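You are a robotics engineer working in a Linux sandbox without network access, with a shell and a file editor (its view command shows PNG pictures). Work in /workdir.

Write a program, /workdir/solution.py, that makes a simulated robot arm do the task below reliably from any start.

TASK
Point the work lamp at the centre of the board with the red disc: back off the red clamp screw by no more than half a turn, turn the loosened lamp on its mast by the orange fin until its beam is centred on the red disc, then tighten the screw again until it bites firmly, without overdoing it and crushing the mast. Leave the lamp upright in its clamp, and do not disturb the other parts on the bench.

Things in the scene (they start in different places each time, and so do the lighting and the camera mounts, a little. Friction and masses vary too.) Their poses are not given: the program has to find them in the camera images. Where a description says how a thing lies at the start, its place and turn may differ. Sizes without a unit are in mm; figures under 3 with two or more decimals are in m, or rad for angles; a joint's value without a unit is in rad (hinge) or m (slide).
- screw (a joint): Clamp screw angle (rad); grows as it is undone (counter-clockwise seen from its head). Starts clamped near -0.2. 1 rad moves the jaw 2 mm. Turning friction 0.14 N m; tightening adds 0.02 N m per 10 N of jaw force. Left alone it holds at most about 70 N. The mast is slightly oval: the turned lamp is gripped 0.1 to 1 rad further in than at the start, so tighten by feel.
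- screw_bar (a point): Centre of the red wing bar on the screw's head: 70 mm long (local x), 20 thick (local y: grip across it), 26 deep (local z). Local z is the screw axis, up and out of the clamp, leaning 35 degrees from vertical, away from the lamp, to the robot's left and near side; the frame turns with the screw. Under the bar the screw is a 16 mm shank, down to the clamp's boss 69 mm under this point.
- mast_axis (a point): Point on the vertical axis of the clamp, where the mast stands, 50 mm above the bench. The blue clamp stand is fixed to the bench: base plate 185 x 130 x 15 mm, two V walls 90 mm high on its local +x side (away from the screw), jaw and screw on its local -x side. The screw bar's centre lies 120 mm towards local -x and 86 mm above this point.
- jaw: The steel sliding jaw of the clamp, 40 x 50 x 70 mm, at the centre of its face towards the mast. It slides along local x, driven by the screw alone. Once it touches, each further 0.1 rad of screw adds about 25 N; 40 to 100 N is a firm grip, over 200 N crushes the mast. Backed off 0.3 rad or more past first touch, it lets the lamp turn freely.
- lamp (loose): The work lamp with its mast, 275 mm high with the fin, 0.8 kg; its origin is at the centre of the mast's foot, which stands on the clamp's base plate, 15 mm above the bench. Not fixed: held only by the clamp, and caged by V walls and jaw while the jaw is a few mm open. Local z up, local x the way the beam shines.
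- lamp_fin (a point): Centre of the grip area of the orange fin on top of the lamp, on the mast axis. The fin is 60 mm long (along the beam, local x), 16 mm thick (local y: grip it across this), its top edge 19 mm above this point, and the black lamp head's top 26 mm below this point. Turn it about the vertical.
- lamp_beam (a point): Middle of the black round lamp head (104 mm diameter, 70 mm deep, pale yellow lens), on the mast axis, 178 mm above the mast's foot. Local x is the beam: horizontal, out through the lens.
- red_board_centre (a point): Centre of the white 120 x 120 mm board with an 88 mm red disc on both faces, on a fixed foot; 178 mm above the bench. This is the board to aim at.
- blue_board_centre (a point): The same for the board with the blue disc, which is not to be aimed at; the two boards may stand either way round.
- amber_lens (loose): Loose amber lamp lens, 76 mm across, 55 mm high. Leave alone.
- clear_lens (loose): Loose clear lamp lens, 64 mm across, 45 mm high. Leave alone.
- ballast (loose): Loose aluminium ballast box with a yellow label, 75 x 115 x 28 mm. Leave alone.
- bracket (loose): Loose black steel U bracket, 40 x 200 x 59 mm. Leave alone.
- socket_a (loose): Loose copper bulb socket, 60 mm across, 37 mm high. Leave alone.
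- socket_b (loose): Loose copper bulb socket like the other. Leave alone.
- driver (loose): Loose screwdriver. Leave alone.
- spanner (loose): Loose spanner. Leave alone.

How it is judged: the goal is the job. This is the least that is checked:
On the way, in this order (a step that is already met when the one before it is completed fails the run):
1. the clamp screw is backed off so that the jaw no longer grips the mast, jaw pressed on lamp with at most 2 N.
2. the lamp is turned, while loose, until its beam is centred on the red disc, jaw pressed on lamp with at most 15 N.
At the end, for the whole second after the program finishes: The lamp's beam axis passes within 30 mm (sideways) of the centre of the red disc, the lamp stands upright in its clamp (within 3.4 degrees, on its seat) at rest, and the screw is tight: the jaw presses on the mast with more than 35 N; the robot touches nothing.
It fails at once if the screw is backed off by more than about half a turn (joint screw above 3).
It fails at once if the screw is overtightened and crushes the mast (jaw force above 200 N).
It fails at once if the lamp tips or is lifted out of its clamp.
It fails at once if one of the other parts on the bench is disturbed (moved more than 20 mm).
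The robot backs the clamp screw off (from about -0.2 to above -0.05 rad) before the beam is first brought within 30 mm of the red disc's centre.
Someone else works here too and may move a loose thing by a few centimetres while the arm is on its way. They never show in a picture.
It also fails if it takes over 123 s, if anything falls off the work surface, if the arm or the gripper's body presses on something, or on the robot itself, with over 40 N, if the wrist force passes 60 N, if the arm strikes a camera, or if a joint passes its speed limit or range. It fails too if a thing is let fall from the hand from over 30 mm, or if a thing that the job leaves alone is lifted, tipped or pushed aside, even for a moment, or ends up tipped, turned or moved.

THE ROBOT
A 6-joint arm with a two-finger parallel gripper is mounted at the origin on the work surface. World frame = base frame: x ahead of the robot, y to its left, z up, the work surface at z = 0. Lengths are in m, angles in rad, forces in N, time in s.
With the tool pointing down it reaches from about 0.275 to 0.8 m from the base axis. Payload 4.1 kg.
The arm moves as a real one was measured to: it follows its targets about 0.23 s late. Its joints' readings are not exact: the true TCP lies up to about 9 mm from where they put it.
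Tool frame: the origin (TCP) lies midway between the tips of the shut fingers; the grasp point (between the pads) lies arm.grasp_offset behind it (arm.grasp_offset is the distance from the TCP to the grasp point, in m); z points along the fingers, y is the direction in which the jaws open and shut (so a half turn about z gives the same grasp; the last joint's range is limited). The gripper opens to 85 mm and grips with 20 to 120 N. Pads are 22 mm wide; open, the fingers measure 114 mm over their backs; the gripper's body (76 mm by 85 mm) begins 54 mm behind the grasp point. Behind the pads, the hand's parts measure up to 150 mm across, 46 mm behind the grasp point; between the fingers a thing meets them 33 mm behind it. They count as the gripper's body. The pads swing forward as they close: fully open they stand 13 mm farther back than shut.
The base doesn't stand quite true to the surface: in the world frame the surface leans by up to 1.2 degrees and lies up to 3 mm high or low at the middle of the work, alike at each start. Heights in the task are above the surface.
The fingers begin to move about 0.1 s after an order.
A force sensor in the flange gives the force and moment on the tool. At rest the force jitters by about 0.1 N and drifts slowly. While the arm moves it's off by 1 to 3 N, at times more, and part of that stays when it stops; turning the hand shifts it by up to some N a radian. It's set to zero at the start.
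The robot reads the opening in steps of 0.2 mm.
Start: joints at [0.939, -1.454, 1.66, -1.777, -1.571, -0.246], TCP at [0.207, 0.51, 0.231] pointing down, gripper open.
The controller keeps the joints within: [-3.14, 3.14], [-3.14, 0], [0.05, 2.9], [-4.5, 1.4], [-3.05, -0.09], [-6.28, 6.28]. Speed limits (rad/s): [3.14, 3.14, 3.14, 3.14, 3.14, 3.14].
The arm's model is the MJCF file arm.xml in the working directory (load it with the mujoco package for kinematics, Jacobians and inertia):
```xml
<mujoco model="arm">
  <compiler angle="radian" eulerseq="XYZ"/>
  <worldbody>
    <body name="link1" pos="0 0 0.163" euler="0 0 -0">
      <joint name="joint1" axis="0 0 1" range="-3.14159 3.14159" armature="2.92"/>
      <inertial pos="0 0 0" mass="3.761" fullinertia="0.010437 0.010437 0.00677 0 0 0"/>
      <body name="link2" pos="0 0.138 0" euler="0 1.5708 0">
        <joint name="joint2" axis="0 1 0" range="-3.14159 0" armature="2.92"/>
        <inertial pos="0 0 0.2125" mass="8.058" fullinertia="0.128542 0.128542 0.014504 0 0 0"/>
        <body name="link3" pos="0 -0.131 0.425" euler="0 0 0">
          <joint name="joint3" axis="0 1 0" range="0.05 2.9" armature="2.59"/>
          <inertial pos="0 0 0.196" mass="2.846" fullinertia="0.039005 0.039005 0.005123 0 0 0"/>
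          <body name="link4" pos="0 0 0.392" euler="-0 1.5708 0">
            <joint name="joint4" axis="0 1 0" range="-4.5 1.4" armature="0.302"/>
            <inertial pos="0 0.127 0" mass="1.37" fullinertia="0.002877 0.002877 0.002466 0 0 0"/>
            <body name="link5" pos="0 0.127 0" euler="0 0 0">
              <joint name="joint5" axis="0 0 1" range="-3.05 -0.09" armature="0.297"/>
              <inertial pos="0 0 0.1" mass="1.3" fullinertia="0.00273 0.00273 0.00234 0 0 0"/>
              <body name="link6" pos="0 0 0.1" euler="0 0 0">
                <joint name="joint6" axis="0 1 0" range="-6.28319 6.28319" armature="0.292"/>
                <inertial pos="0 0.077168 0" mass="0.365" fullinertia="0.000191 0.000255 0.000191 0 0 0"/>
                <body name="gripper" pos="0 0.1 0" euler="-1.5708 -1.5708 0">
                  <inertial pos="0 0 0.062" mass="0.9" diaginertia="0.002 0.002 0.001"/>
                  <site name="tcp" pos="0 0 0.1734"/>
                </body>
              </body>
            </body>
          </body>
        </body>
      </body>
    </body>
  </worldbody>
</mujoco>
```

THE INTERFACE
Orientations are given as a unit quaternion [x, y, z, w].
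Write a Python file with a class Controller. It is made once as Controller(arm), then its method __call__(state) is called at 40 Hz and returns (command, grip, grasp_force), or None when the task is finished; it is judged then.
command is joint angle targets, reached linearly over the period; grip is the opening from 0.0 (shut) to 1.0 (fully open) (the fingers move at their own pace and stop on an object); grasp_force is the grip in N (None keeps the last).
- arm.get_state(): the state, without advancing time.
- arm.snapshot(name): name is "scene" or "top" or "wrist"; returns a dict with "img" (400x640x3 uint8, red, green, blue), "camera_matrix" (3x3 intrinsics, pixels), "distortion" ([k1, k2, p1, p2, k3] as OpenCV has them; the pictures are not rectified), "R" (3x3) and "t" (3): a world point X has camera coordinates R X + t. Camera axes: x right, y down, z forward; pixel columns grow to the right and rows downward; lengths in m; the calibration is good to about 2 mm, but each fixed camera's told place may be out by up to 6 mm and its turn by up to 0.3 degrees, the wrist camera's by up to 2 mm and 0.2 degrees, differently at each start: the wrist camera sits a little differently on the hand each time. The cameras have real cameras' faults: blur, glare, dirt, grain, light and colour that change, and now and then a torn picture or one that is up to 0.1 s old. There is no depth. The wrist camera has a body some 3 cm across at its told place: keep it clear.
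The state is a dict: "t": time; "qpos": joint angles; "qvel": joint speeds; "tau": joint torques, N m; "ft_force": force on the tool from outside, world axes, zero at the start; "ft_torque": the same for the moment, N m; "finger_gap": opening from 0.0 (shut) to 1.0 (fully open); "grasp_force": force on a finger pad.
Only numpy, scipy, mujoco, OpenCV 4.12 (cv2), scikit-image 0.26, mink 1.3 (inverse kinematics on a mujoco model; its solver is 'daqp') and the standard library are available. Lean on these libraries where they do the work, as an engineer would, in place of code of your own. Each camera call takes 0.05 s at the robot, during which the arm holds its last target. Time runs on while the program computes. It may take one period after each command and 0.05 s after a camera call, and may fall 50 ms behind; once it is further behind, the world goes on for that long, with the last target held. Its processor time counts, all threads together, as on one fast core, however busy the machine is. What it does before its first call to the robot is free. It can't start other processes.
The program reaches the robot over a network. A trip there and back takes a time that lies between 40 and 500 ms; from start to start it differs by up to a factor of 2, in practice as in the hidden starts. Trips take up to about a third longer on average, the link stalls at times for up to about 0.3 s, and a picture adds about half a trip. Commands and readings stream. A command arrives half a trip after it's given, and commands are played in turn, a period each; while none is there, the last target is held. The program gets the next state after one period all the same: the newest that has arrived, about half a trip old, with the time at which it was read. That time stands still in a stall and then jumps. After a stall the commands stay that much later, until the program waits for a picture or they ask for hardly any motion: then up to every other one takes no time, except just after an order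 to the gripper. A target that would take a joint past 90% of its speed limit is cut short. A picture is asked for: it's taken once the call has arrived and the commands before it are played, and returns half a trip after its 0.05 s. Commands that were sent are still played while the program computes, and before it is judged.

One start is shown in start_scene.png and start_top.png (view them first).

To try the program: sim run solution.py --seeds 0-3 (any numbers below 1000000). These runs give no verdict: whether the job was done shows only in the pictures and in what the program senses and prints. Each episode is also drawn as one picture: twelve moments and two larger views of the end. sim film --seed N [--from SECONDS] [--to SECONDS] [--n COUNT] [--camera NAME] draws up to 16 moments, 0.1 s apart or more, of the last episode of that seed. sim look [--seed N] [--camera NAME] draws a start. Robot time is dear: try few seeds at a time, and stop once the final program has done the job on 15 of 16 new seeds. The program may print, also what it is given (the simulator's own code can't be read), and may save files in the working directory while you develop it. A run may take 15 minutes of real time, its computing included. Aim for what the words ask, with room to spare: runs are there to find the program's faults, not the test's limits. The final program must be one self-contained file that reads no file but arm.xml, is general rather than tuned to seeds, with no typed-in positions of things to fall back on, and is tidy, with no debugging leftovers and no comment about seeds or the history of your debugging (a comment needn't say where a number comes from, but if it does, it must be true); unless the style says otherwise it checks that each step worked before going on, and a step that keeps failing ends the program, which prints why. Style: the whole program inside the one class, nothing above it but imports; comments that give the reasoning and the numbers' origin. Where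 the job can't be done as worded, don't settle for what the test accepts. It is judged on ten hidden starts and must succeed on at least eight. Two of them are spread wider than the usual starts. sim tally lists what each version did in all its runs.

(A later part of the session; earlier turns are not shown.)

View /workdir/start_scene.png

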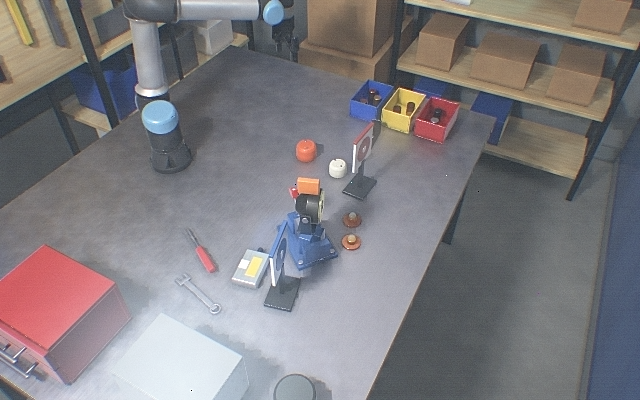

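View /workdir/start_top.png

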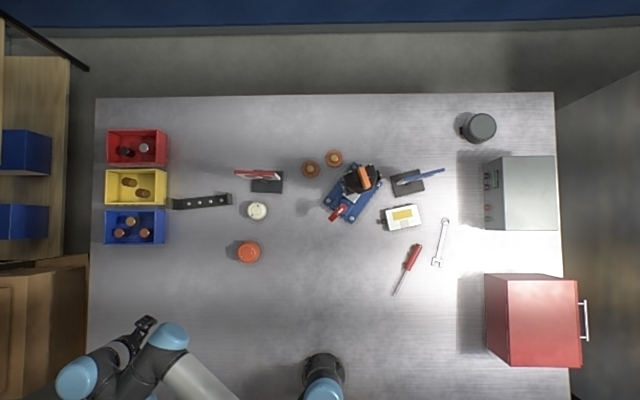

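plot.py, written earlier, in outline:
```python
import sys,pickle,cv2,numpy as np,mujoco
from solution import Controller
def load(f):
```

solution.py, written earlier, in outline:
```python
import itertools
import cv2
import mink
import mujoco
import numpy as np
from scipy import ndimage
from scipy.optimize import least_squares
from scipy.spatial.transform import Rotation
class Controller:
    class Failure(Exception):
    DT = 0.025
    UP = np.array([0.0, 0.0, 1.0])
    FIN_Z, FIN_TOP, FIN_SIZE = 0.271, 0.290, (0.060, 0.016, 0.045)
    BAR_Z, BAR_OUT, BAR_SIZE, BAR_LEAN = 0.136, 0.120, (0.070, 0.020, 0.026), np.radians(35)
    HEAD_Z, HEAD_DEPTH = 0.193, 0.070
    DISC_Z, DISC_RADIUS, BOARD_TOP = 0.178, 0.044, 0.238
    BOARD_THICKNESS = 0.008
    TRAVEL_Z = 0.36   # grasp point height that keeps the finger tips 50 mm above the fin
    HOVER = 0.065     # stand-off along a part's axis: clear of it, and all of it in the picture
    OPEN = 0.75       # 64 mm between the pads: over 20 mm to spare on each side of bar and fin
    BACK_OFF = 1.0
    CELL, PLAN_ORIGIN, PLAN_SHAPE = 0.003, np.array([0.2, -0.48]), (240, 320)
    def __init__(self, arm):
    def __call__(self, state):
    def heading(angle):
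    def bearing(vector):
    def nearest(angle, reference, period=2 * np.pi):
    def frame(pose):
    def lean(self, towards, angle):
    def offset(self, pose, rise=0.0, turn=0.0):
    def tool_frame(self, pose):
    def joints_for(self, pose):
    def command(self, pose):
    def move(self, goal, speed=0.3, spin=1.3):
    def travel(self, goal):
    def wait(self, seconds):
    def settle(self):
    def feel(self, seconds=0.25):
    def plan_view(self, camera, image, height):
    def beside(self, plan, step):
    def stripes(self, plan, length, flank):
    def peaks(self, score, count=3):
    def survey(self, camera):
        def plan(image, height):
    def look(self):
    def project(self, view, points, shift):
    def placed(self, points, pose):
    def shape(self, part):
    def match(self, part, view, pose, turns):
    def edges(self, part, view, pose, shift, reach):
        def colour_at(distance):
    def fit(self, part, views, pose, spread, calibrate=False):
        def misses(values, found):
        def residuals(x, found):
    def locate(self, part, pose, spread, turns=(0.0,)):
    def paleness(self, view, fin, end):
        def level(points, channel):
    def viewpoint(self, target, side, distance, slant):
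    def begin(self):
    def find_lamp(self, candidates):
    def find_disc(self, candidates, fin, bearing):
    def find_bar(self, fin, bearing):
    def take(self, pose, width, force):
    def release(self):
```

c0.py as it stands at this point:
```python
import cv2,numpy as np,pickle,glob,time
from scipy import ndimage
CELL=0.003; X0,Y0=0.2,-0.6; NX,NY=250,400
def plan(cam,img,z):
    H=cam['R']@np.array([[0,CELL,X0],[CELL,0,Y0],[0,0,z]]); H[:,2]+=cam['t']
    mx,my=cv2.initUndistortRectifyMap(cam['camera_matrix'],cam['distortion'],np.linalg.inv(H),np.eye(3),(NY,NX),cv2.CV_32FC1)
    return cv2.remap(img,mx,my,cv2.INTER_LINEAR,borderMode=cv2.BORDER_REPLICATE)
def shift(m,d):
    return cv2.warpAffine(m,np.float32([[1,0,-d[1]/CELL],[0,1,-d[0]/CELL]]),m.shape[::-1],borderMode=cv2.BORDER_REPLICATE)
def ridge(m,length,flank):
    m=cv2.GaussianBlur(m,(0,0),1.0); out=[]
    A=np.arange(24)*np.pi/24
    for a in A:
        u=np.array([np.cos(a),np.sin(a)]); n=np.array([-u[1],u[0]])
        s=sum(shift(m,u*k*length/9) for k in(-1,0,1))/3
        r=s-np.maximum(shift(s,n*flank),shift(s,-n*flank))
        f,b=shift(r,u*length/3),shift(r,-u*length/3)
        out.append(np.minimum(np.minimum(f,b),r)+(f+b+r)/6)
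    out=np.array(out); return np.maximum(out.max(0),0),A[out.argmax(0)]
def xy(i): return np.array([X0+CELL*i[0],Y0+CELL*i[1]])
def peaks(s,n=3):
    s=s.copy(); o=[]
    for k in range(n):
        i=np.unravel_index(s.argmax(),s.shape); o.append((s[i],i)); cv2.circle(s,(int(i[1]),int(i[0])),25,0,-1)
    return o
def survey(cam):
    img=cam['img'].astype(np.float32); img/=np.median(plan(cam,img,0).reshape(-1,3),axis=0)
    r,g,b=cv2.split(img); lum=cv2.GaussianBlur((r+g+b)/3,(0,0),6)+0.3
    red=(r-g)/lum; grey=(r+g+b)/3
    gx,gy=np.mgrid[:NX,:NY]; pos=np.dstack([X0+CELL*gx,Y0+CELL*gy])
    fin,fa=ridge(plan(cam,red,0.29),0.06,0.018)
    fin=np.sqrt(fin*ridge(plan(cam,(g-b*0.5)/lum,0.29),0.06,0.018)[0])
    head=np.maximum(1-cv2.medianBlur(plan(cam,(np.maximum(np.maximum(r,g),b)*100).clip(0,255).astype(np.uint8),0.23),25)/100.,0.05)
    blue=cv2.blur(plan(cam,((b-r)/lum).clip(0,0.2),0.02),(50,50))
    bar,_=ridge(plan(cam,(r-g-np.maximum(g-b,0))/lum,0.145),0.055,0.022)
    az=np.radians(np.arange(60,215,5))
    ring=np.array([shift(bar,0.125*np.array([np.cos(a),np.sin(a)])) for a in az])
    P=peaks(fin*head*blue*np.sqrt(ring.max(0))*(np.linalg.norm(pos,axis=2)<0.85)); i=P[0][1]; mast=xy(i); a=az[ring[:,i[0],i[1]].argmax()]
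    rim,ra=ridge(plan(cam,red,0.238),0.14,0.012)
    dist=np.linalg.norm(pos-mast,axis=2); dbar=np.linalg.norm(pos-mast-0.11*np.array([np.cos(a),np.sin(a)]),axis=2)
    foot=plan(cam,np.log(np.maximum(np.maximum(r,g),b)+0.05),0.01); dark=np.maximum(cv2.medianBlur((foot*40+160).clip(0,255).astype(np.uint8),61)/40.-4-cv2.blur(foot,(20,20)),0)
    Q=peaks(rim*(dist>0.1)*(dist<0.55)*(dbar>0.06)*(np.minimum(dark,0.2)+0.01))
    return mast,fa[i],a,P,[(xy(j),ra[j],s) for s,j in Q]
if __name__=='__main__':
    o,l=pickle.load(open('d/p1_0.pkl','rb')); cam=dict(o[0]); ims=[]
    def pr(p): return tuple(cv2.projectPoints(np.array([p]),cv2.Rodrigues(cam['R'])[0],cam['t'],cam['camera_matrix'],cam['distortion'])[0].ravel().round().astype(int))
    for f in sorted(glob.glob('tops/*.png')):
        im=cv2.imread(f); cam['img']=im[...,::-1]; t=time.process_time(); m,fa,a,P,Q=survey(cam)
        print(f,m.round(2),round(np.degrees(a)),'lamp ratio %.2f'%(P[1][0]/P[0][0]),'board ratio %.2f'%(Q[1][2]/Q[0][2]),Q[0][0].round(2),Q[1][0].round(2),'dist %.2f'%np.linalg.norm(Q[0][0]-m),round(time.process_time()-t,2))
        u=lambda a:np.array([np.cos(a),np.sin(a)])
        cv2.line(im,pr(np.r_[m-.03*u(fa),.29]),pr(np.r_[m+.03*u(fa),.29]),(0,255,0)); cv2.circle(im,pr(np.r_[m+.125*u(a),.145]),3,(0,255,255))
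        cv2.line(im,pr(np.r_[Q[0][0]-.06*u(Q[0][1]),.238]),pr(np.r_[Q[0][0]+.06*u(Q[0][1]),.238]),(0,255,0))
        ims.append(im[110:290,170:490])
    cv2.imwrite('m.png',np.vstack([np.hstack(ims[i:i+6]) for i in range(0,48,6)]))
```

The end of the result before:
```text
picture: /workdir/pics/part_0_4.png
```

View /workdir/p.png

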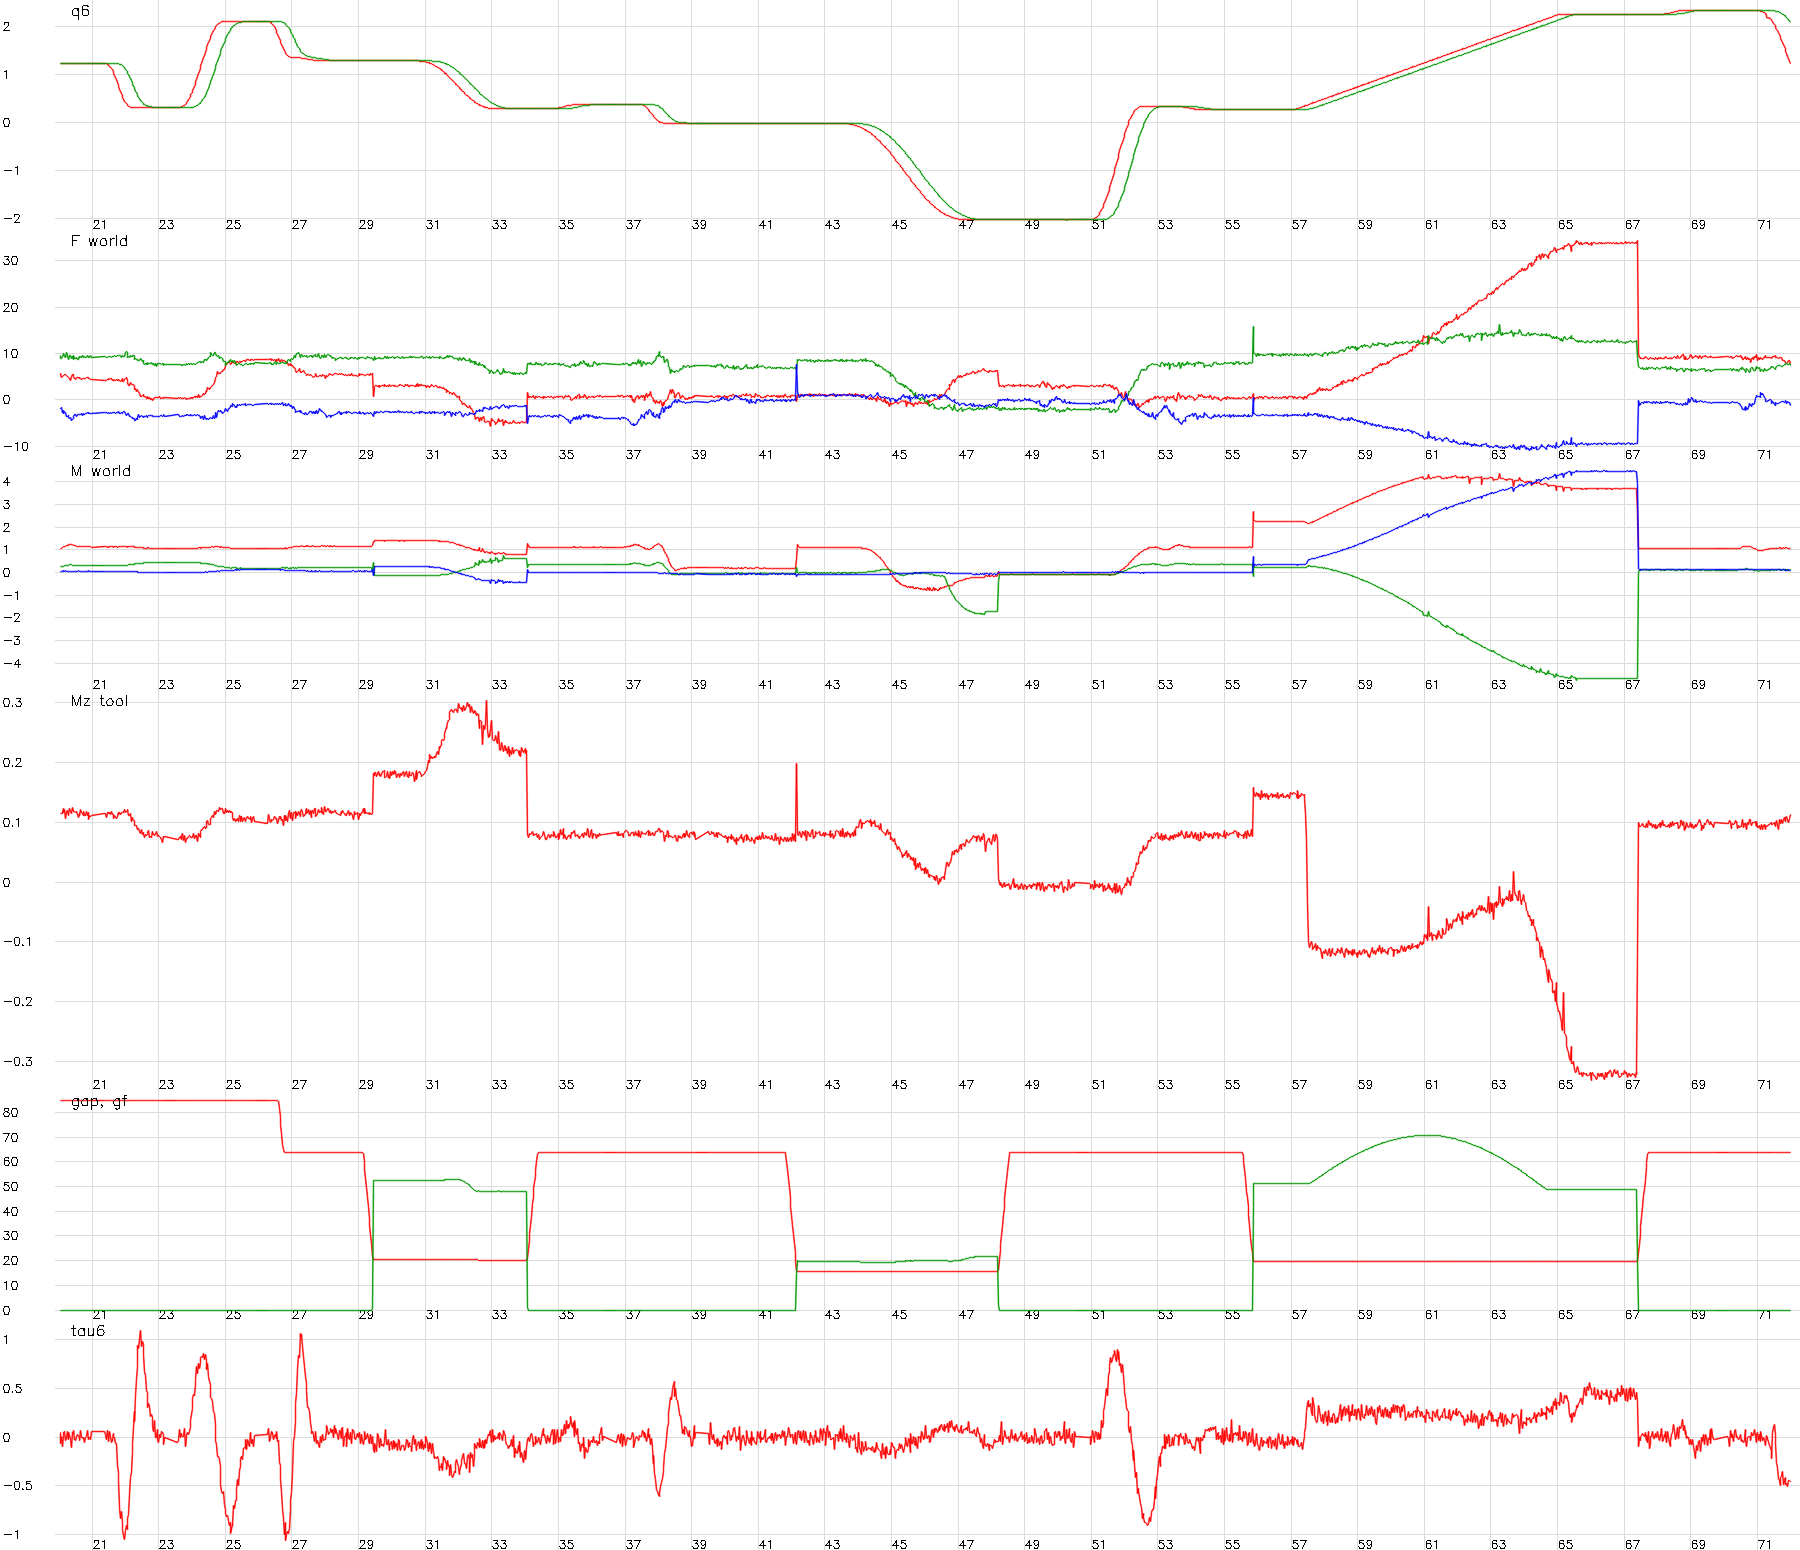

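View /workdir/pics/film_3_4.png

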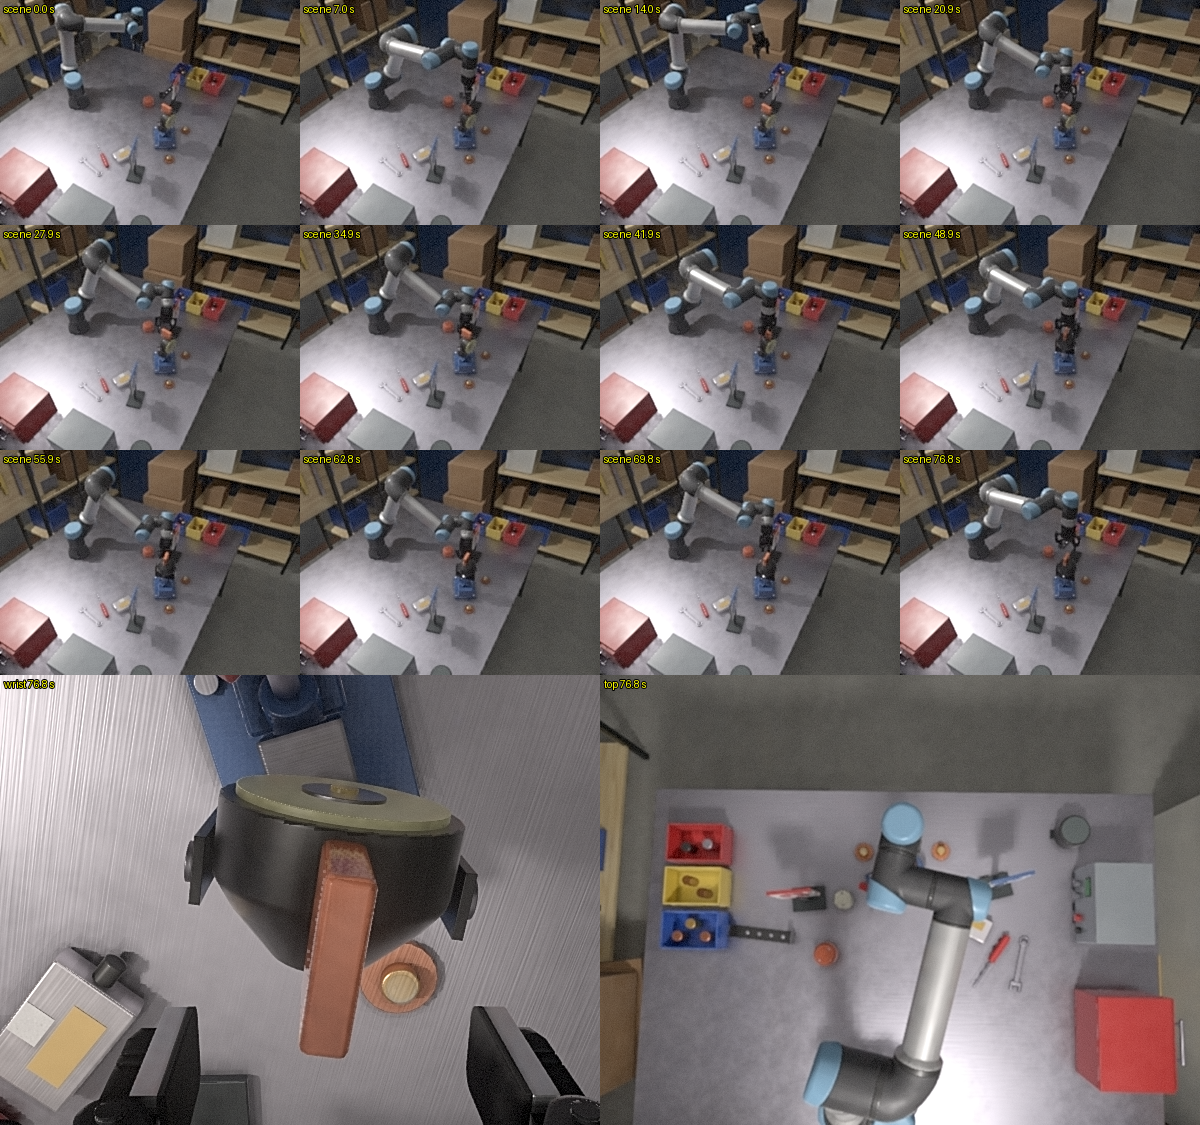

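```bash
cd /workdir; cat > an.py <<'E'
from plot import *
np.set_printoptions(precision=4,suppress=True,linewidth=200)
L,R,P=load(sys.argv[1]); t=L[:,0]
m=mujoco.MjModel.from_xml_path('arm.xml'); d=mujoco.MjData(m)
def av(a,b): return L[(t>a)&(t<b)].mean(0)
for a,b in [((66,67.2),(67.5,68.1)),((47.7,48.1),(48.3,48.9)),((56,57),(55.1,55.6)),((42.3,43.3),(41.5,41.9)),((29.6,30.6),(28.8,29.2)),((33.6,33.9),(34.2,34.8))]:
    A,B=av(*a),av(*b); d.qpos[:]=A[7:13]; mujoco.mj_forward(m,d)
    jp,jr=np.zeros((3,6)),np.zeros((3,6)); mujoco.mj_jacBody(m,d,jp,jr,m.body('gripper').id)
    W=(A-B)[13:19]; Rt=d.site_xmat[0].reshape(3,3)
    print('F tool',Rt.T@W[:3],'M flange',Rt.T@W[3:],'M grasp',Rt.T@W[3:]-np.cross([0,0,.1547],Rt.T@W[:3]))
    print('  JtW',jp.T@W[:3]+jr.T@W[3:],'dtau',(A-B)[28:34],'dq',(A-B)[7:13]*1e3, (A[7:13]-A[1:7])*1e3)
E
python an.py d/r_2221159.pkl; python -c "
import pickle,cv2,numpy as np
L,F,S=pickle.load(open('d/r_2221159.pkl','rb'))
from solution import Controller
v=F[9][1][0]['img']; cv2.imwrite('m.png',cv2.resize(v[130:370,200:480,::-1],None,fx=3,fy=3))
print(v[240,300:380:2])
"
```

View /workdir/m.png

```text
F tool [-22.1007 -11.6538  10.1714] M flange [ 3.1412 -6.2187 -0.4199] M grasp [ 1.3384 -2.7997 -0.4199]
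  JtW [ 3.831   3.0712 -8.2482 -5.6553  3.7218 -0.4199] dtau [-2.4878 -4.8685  6.4958  3.7657 -2.7276  0.4368] dq [ 0.4002  0.7868 -1.0733 -3.137   2.2717 -0.397 ] [ 0.4079  0.8005 -1.0796 -3.1433  2.2704 -0.3921]
F tool [-0.4777  3.1826  1.1255] M flange [-1.5926 -0.4811  0.0757] M grasp [-1.1002 -0.4072  0.0757]
  JtW [ 0.1812 -0.0387 -1.4132 -1.8374  0.3589  0.0757] dtau [-0.212  -0.2507  1.1653  1.5665 -0.2301 -0.0779] dq [ 0.0337  0.0292 -0.1877 -1.291   0.2358  1.5993] [ 0.0351  0.0397 -0.1892 -1.2916  0.2357  1.6101]
F tool [-0.0013 -1.442  -0.9922] M flange [ 1.1845 -0.0133  0.0634] M grasp [ 0.9614 -0.0131  0.0634]
  JtW [ 1.3906 -0.3445 -0.4603 -0.3343  1.2814  0.0634] dtau [-1.3849  0.2764  0.4089  0.3048 -1.1294 -0.074 ] dq [ 0.2094 -0.009  -0.042  -0.333   0.9486  0.0018] [ 0.2327 -0.042  -0.0652 -0.2511  0.9497  0.0452]
F tool [-0.096  -1.5786 -1.0887] M flange [ 0.8898 -0.1971  0.0073] M grasp [ 0.6456 -0.1823  0.0073]
  JtW [ 1.1052 -0.5819 -0.3174  0.1093  1.0453  0.0073] dtau [-1.1776  0.4938  0.1879 -0.1494 -0.9077  0.0032] dq [ 0.1918 -0.0851  0.009   0.0678  0.7407  0.0024] [ 0.1917 -0.0817 -0.0305  0.1009  0.7469 -0.0044]
F tool [-0.5954  2.1068 -0.7213] M flange [ 0.4457 -0.1076  0.0651] M grasp [ 0.7717 -0.0155  0.0651]
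  JtW [ 0.6332 -0.7062  0.1854 -0.2463  0.2256  0.0651] dtau [-0.703   0.9497  0.0492  0.4226 -0.2251 -0.0869] dq [ 0.1009 -0.1416  0.0062 -0.4156  0.1929  0.0347] [ 0.1119 -0.1556 -0.0065 -0.3623  0.1815  0.0465]
F tool [-4.1092  4.1436 -1.9743] M flange [-0.4754 -0.3231  0.1415] M grasp [0.1656 0.3126 0.1415]
  JtW [-0.7611 -1.6333  0.9177  0.4015 -0.6408  0.1415] dtau [ 0.435   2.0994 -0.5509  0.0388  0.3696 -0.1124] dq [-0.0696 -0.3389  0.0807 -0.0176 -0.2959  1.3177] [-0.0754 -0.3368  0.0783 -0.0062 -0.2961  1.3225]
[[223 198 182]
 [241 236 224]
 [242 237 227]
 [243 238 228]
 [243 238 228]
 [243 239 229]
 [243 239 229]
 [243 239 229]
 [244 239 230]
 [244 240 230]
 [244 240 228]
 [233 217 201]
 [231 103 108]
 [234  77  73]
 [233  75  71]
 [233  75  71]
 [232  75  71]
 [232  73  70]
 [232  74  71]
 [232  75  71]
 [231  74  70]
 [232  75  71]
 [235  80  76]
 [239  87  83]
 [240  87  83]
 [239  82  79]
 [238  80  78]
 [236  76  77]
 [226  86  92]
 [221 108 120]
 [219 110 127]
 [218 108 129]
 [216 104 129]
 [216 102 129]
 [214 101 129]
 [211 100 129]
 [184 112 145]
 [107 122 166]
 [ 88 117 166]
 [ 62  97 150]]
```

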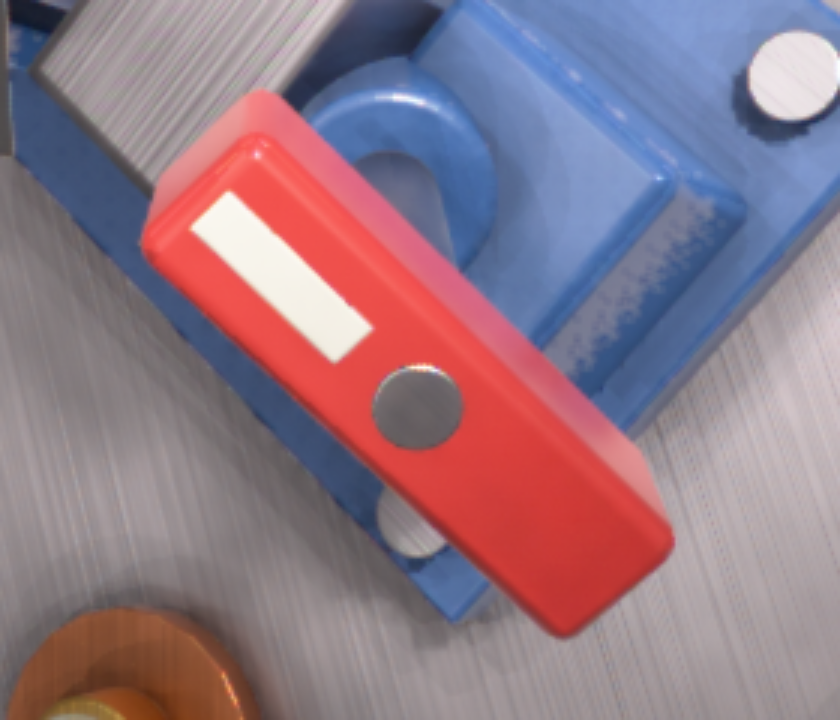

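```bash
cd /workdir; for s in $(seq 148 219); do f=$(sim look --seed $s --camera top | sed 's/picture: //'); mv $f tops/$s.png; done; cat > clr.py <<'E'
import cv2,numpy as np,pickle,glob
from solution import Controller
c=Controller(None); o,l=pickle.load(open('d/p1_0.pkl','rb')); cam=dict(o[0]); rows=[]
def pr(p): return tuple(cv2.projectPoints(np.array([p]),cv2.Rodrigues(cam['R'])[0],cam['t'],cam['camera_matrix'],cam['distortion'])[0].ravel().round().astype(int))
for f in sorted(glob.glob('tops/*.png')):
    im=cv2.imread(f); lamps,boards=c.survey(dict(cam,img=im[...,::-1])); _,blue=c.survey(dict(cam,img=im[...,[0,2,2]]))
    fin,az=lamps[0]; bar=fin[:3]+.12*c.heading(az); bar[2]=.136
    ok=lambda B:[b for b in B if np.linalg.norm((b-fin)[:2])>.13 and np.linalg.norm(b[:2]-bar[:2])>.06 and abs(b[1])<.43][0]
    ax=np.sin(.61)*c.heading(az)+np.cos(.61)*c.UP; res=[]
    for b in (ok(boards),ok(blue)):
        u=c.heading(b[5]+np.pi/2); P=np.array([b[:3]+u*s+c.UP*z for s in np.linspace(-.06,.06,13) for z in np.linspace(-.06,.06,13)])-bar
        h=P@ax; r=np.linalg.norm(P-np.outer(h,ax),axis=1); k=r.argmin(); res.append((r[k],h[k]))
        cv2.line(im,pr(np.r_[(b[:3]-.06*u)[:2],.238]),pr(np.r_[(b[:3]+.06*u)[:2],.238]),(0,255,0))
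    cv2.circle(im,pr(bar),3,(0,255,255)); cv2.circle(im,pr(np.r_[fin[:2],.29]),3,(0,255,0))
    im=im[110:290,170:490].copy(); cv2.putText(im,f[5:8]+' r%.3f h%.3f'%min(res),(3,12),0,.45,(0,255,255))
    rows.append((min(res),f,im,np.linalg.norm(fin[:2]),np.degrees(az),np.linalg.norm((ok(boards)-fin)[:2]),np.degrees(c.bearing(ok(boards)-fin))))
rows.sort(key=lambda r:r[0]); A=np.array([r[3:] for r in rows]); print(A.min(0),A.max(0))
ims=[r[2] for r in rows]
cv2.imwrite('m.png',cv2.resize(np.vstack([np.hstack(ims[i:i+4]) for i in range(0,16,4)]),None,fx=1.5,fy=1.5))
cv2.imwrite('m2.png',np.vstack([np.hstack(ims[i:i+8]) for i in range(16,120,8)]))
E
python clr.py
```

View /workdir/m.png

View /workdir/m2.png

```text
[ 4.49490823e-01  9.40000000e+01  1.49789853e-01 -1.55833370e+02] [  0.73141848 218.           0.48337253 101.04094018]
```

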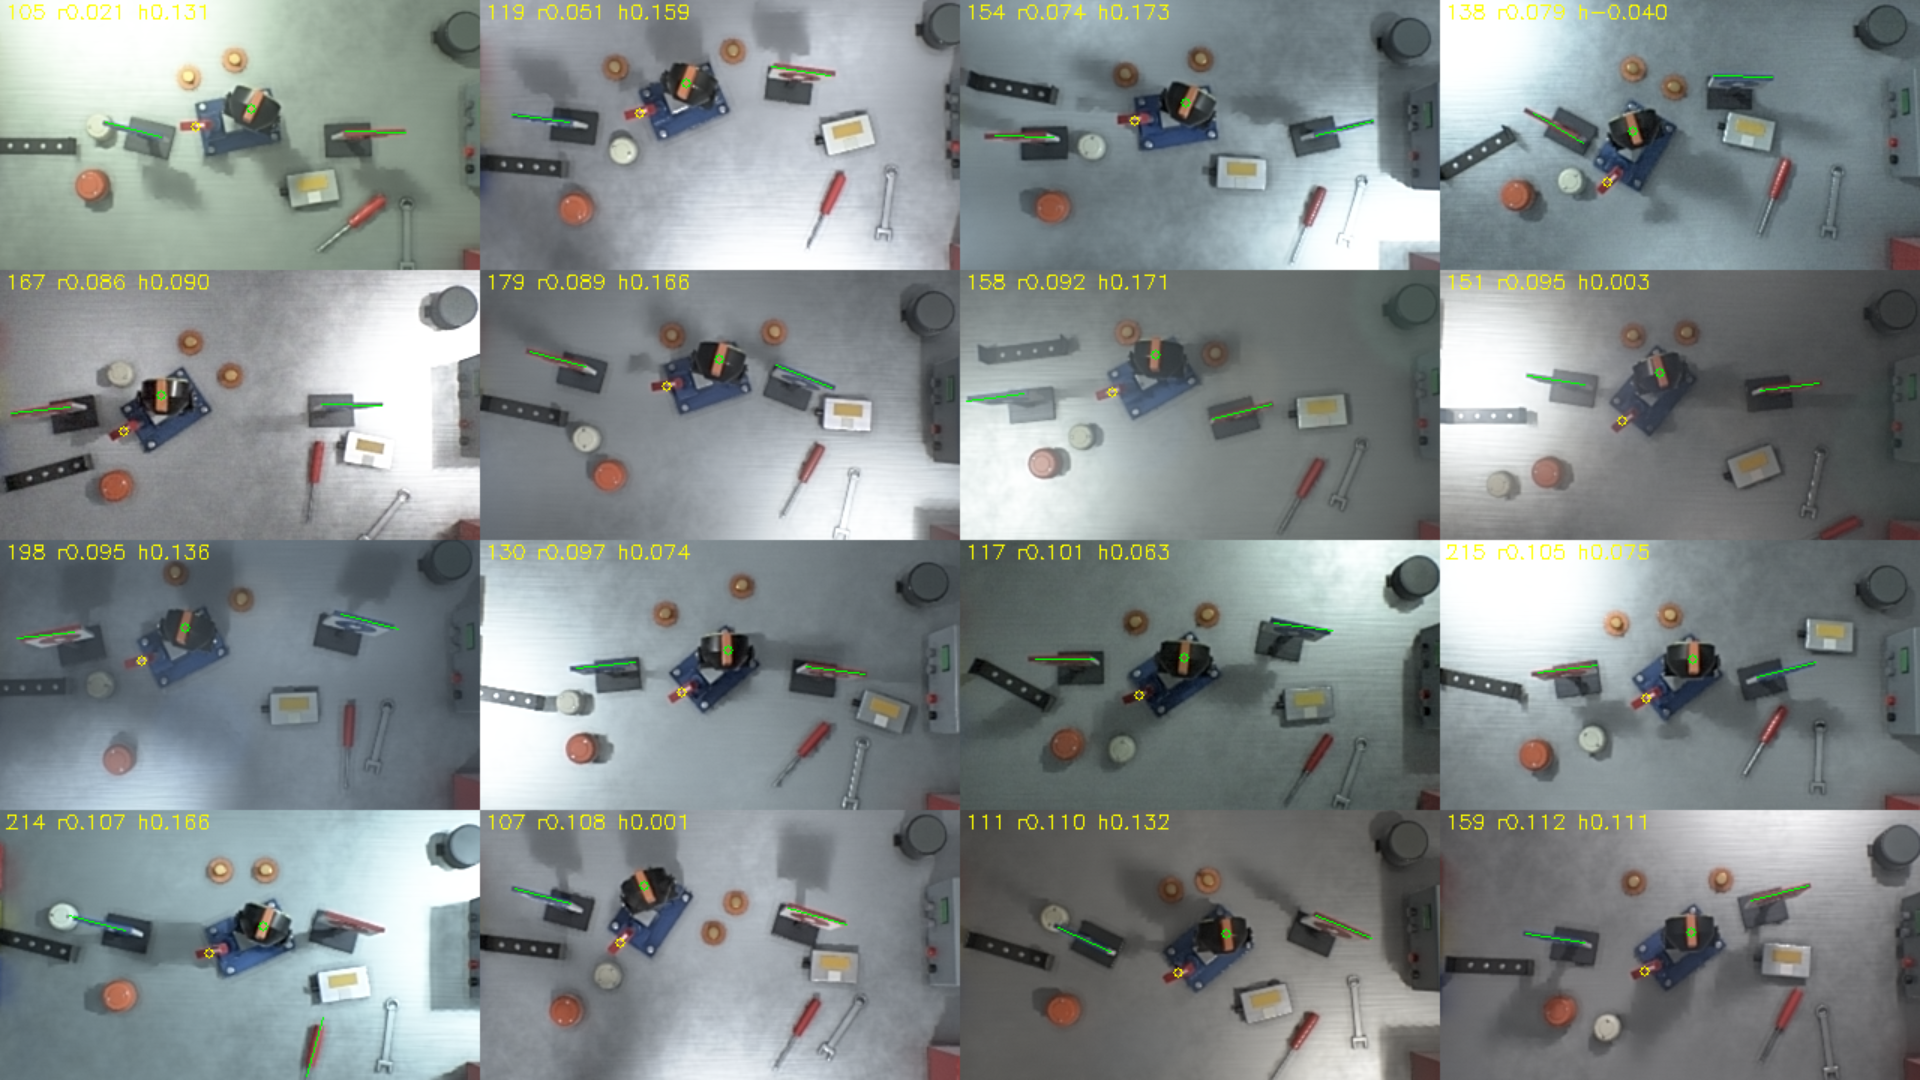

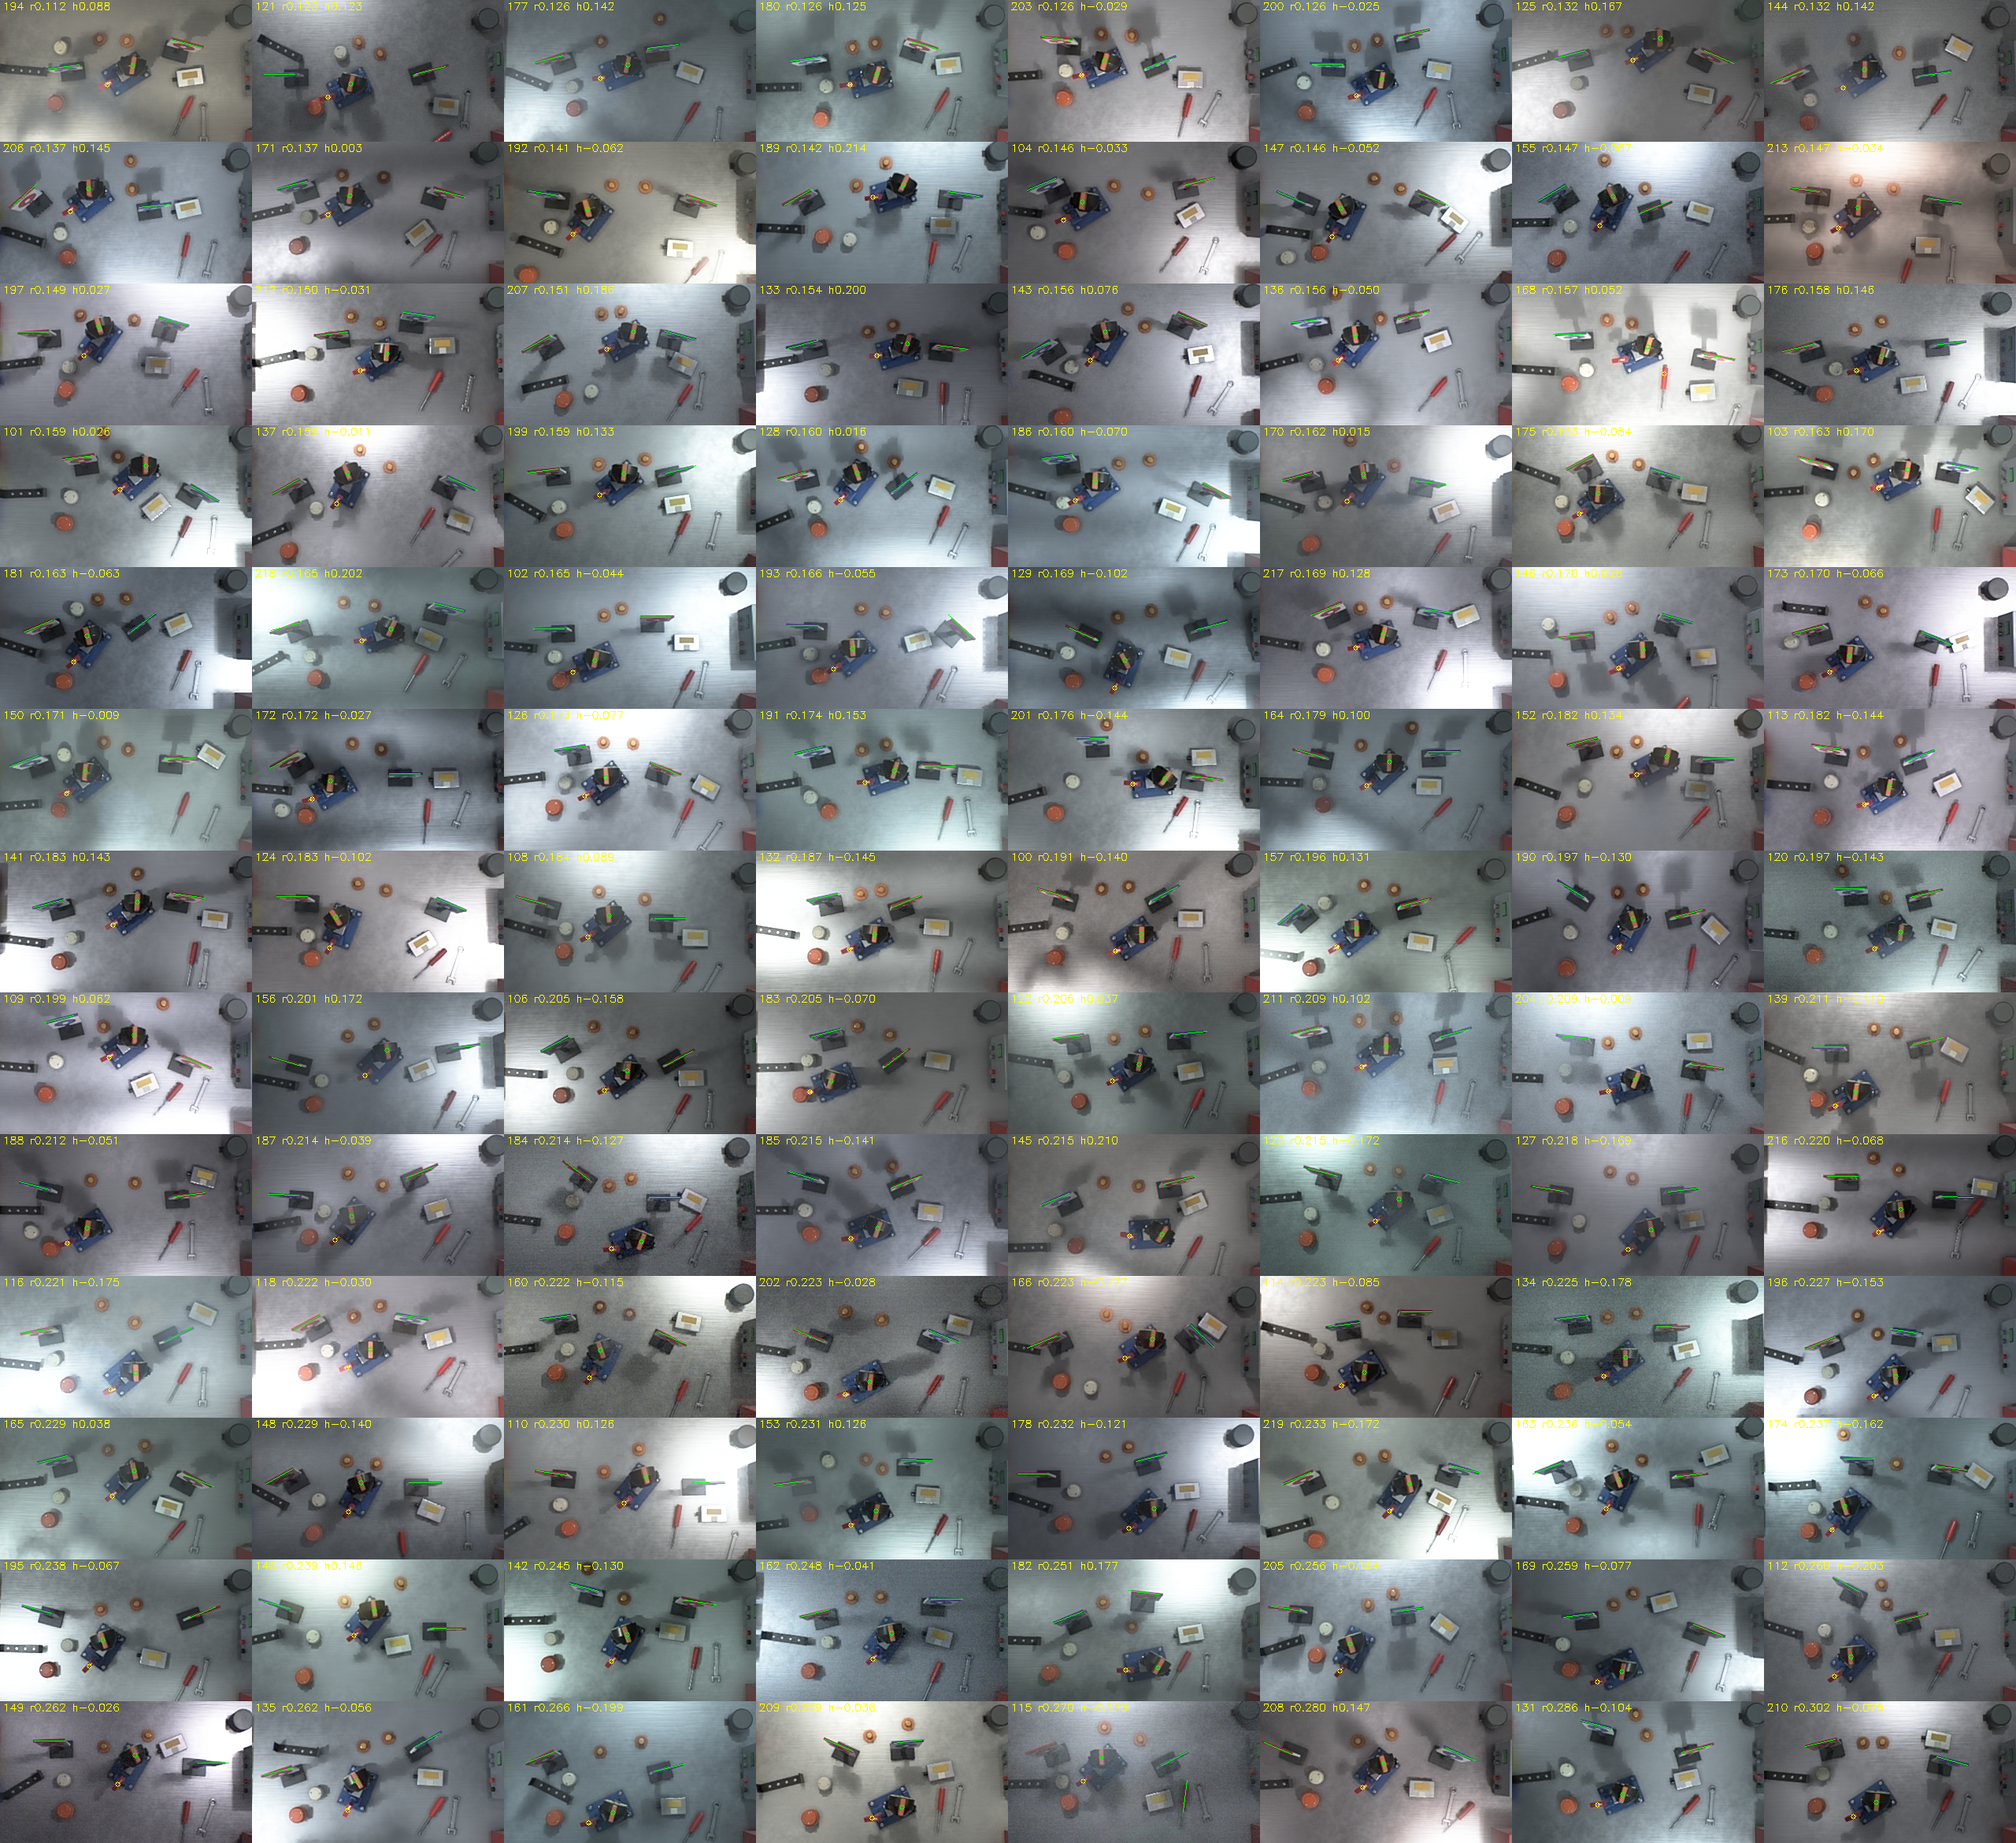

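```bash
cd /workdir; cat > an2.py <<'E'
import pickle,cv2,numpy as np
from solution import Controller
c=Controller(None)
L,F,S=pickle.load(open('d/r_2221159.pkl','rb'))
v=F[5][1][0]; p,sh,_=F[5][4]
# board face at +4 mm in this frame: walk down the face and back across the top
im=v['img'][...,::-1].copy(); im=cv2.resize(im,None,fx=5,fy=5,interpolation=cv2.INTER_CUBIC)
for x,col in((.004,(0,255,0)),(-.002,(255,0,0)),(-.004,(0,255,255)),(-.008,(255,255,255))):
  for z in (.06,):
    P=np.array([[x,-.06,z],[x,.06,z],[x,.06,-.06],[x,-.06,-.06]]); px=c.project(v,c.placed(P,p),sh)*5+2
    cv2.polylines(im,[px.astype(np.int32)[:4 if x>0 else 2]],True,col,1)
cv2.imwrite('m.png',im[550:1700,950:2250])
for k,e in((0,1),(2,-1),(12,1),(13,1)):
    v=F[k][1][0]; p,sh,_=F[k][4]; a=np.arange(24)*np.pi/12
    face=np.vstack([np.c_[np.full(24,e*.036),r*np.cos(a),r*np.sin(a)+.193-.271] for r in(.03,.04)])
    px=c.project(v,c.placed(face,p),sh).round().astype(int); col=v['img'][px[:,1],px[:,0]].astype(float)
    print(e,np.median(col,0),np.percentile((col[:,1]-col[:,2])/(col[:,1]+col[:,2]+20),[25,50,75]))
E
python an2.py
```

View /workdir/m.png

```text
1 [62. 58. 48.] [0.05968219 0.078125   0.15616246]
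-1 [ 97.5 102.  106.5] [-0.12426499 -0.01236662 -0.00431611]
1 [67.5 63.  51.5] [0.073263   0.08889377 0.10412896]
1 [104. 101.  91.] [0.02877747 0.05358929 0.0886005 ]
```

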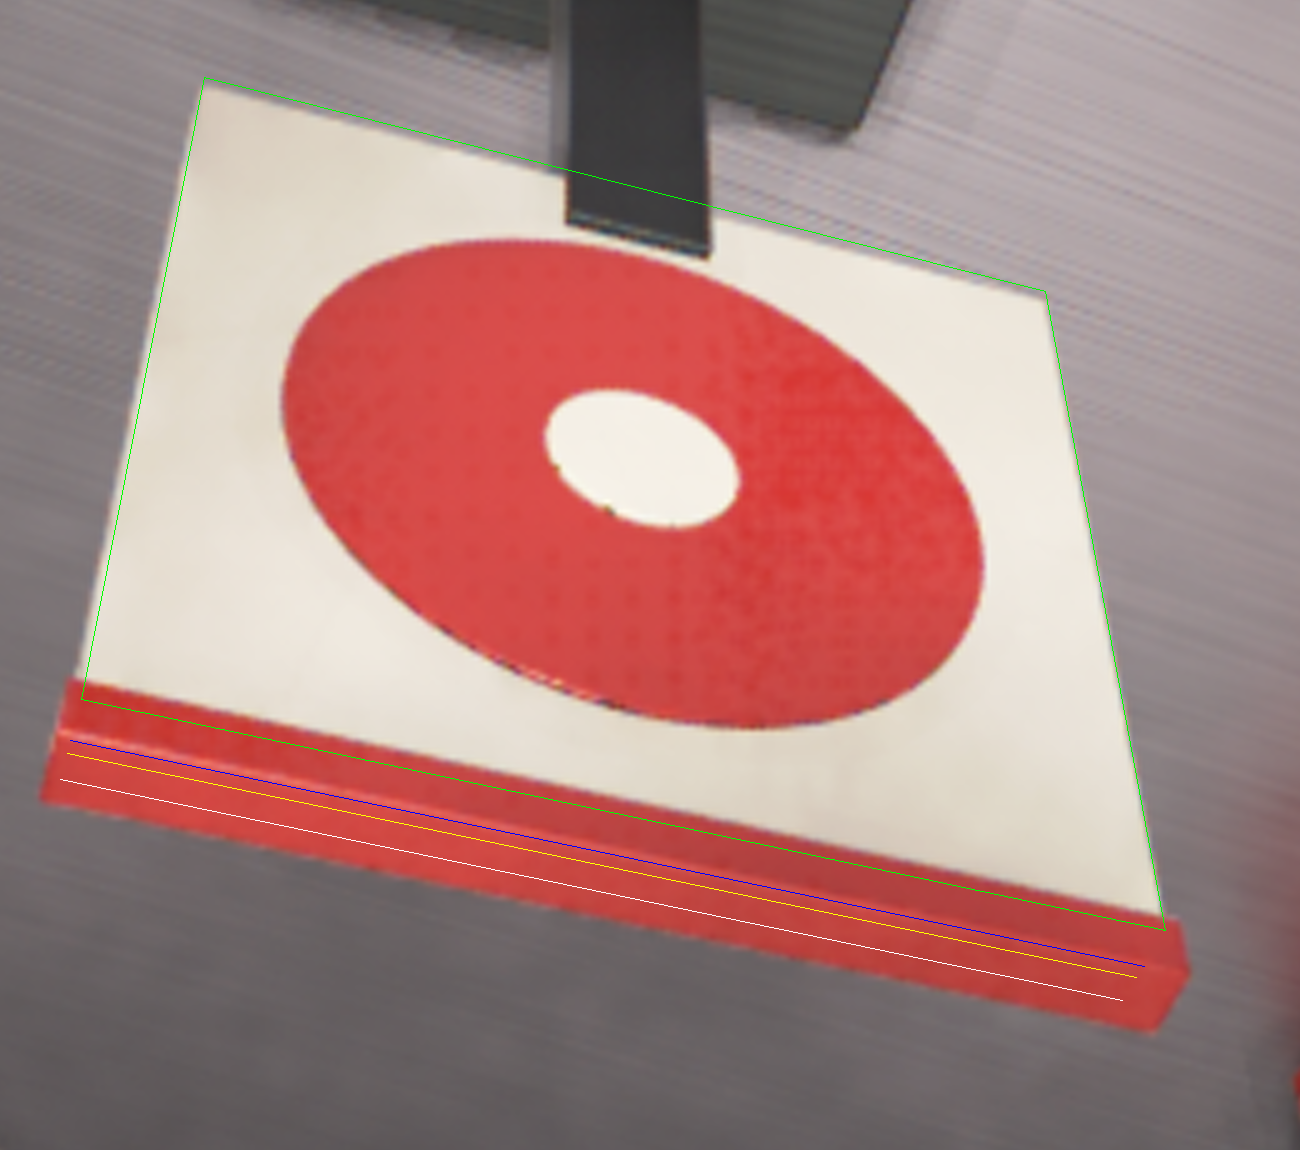

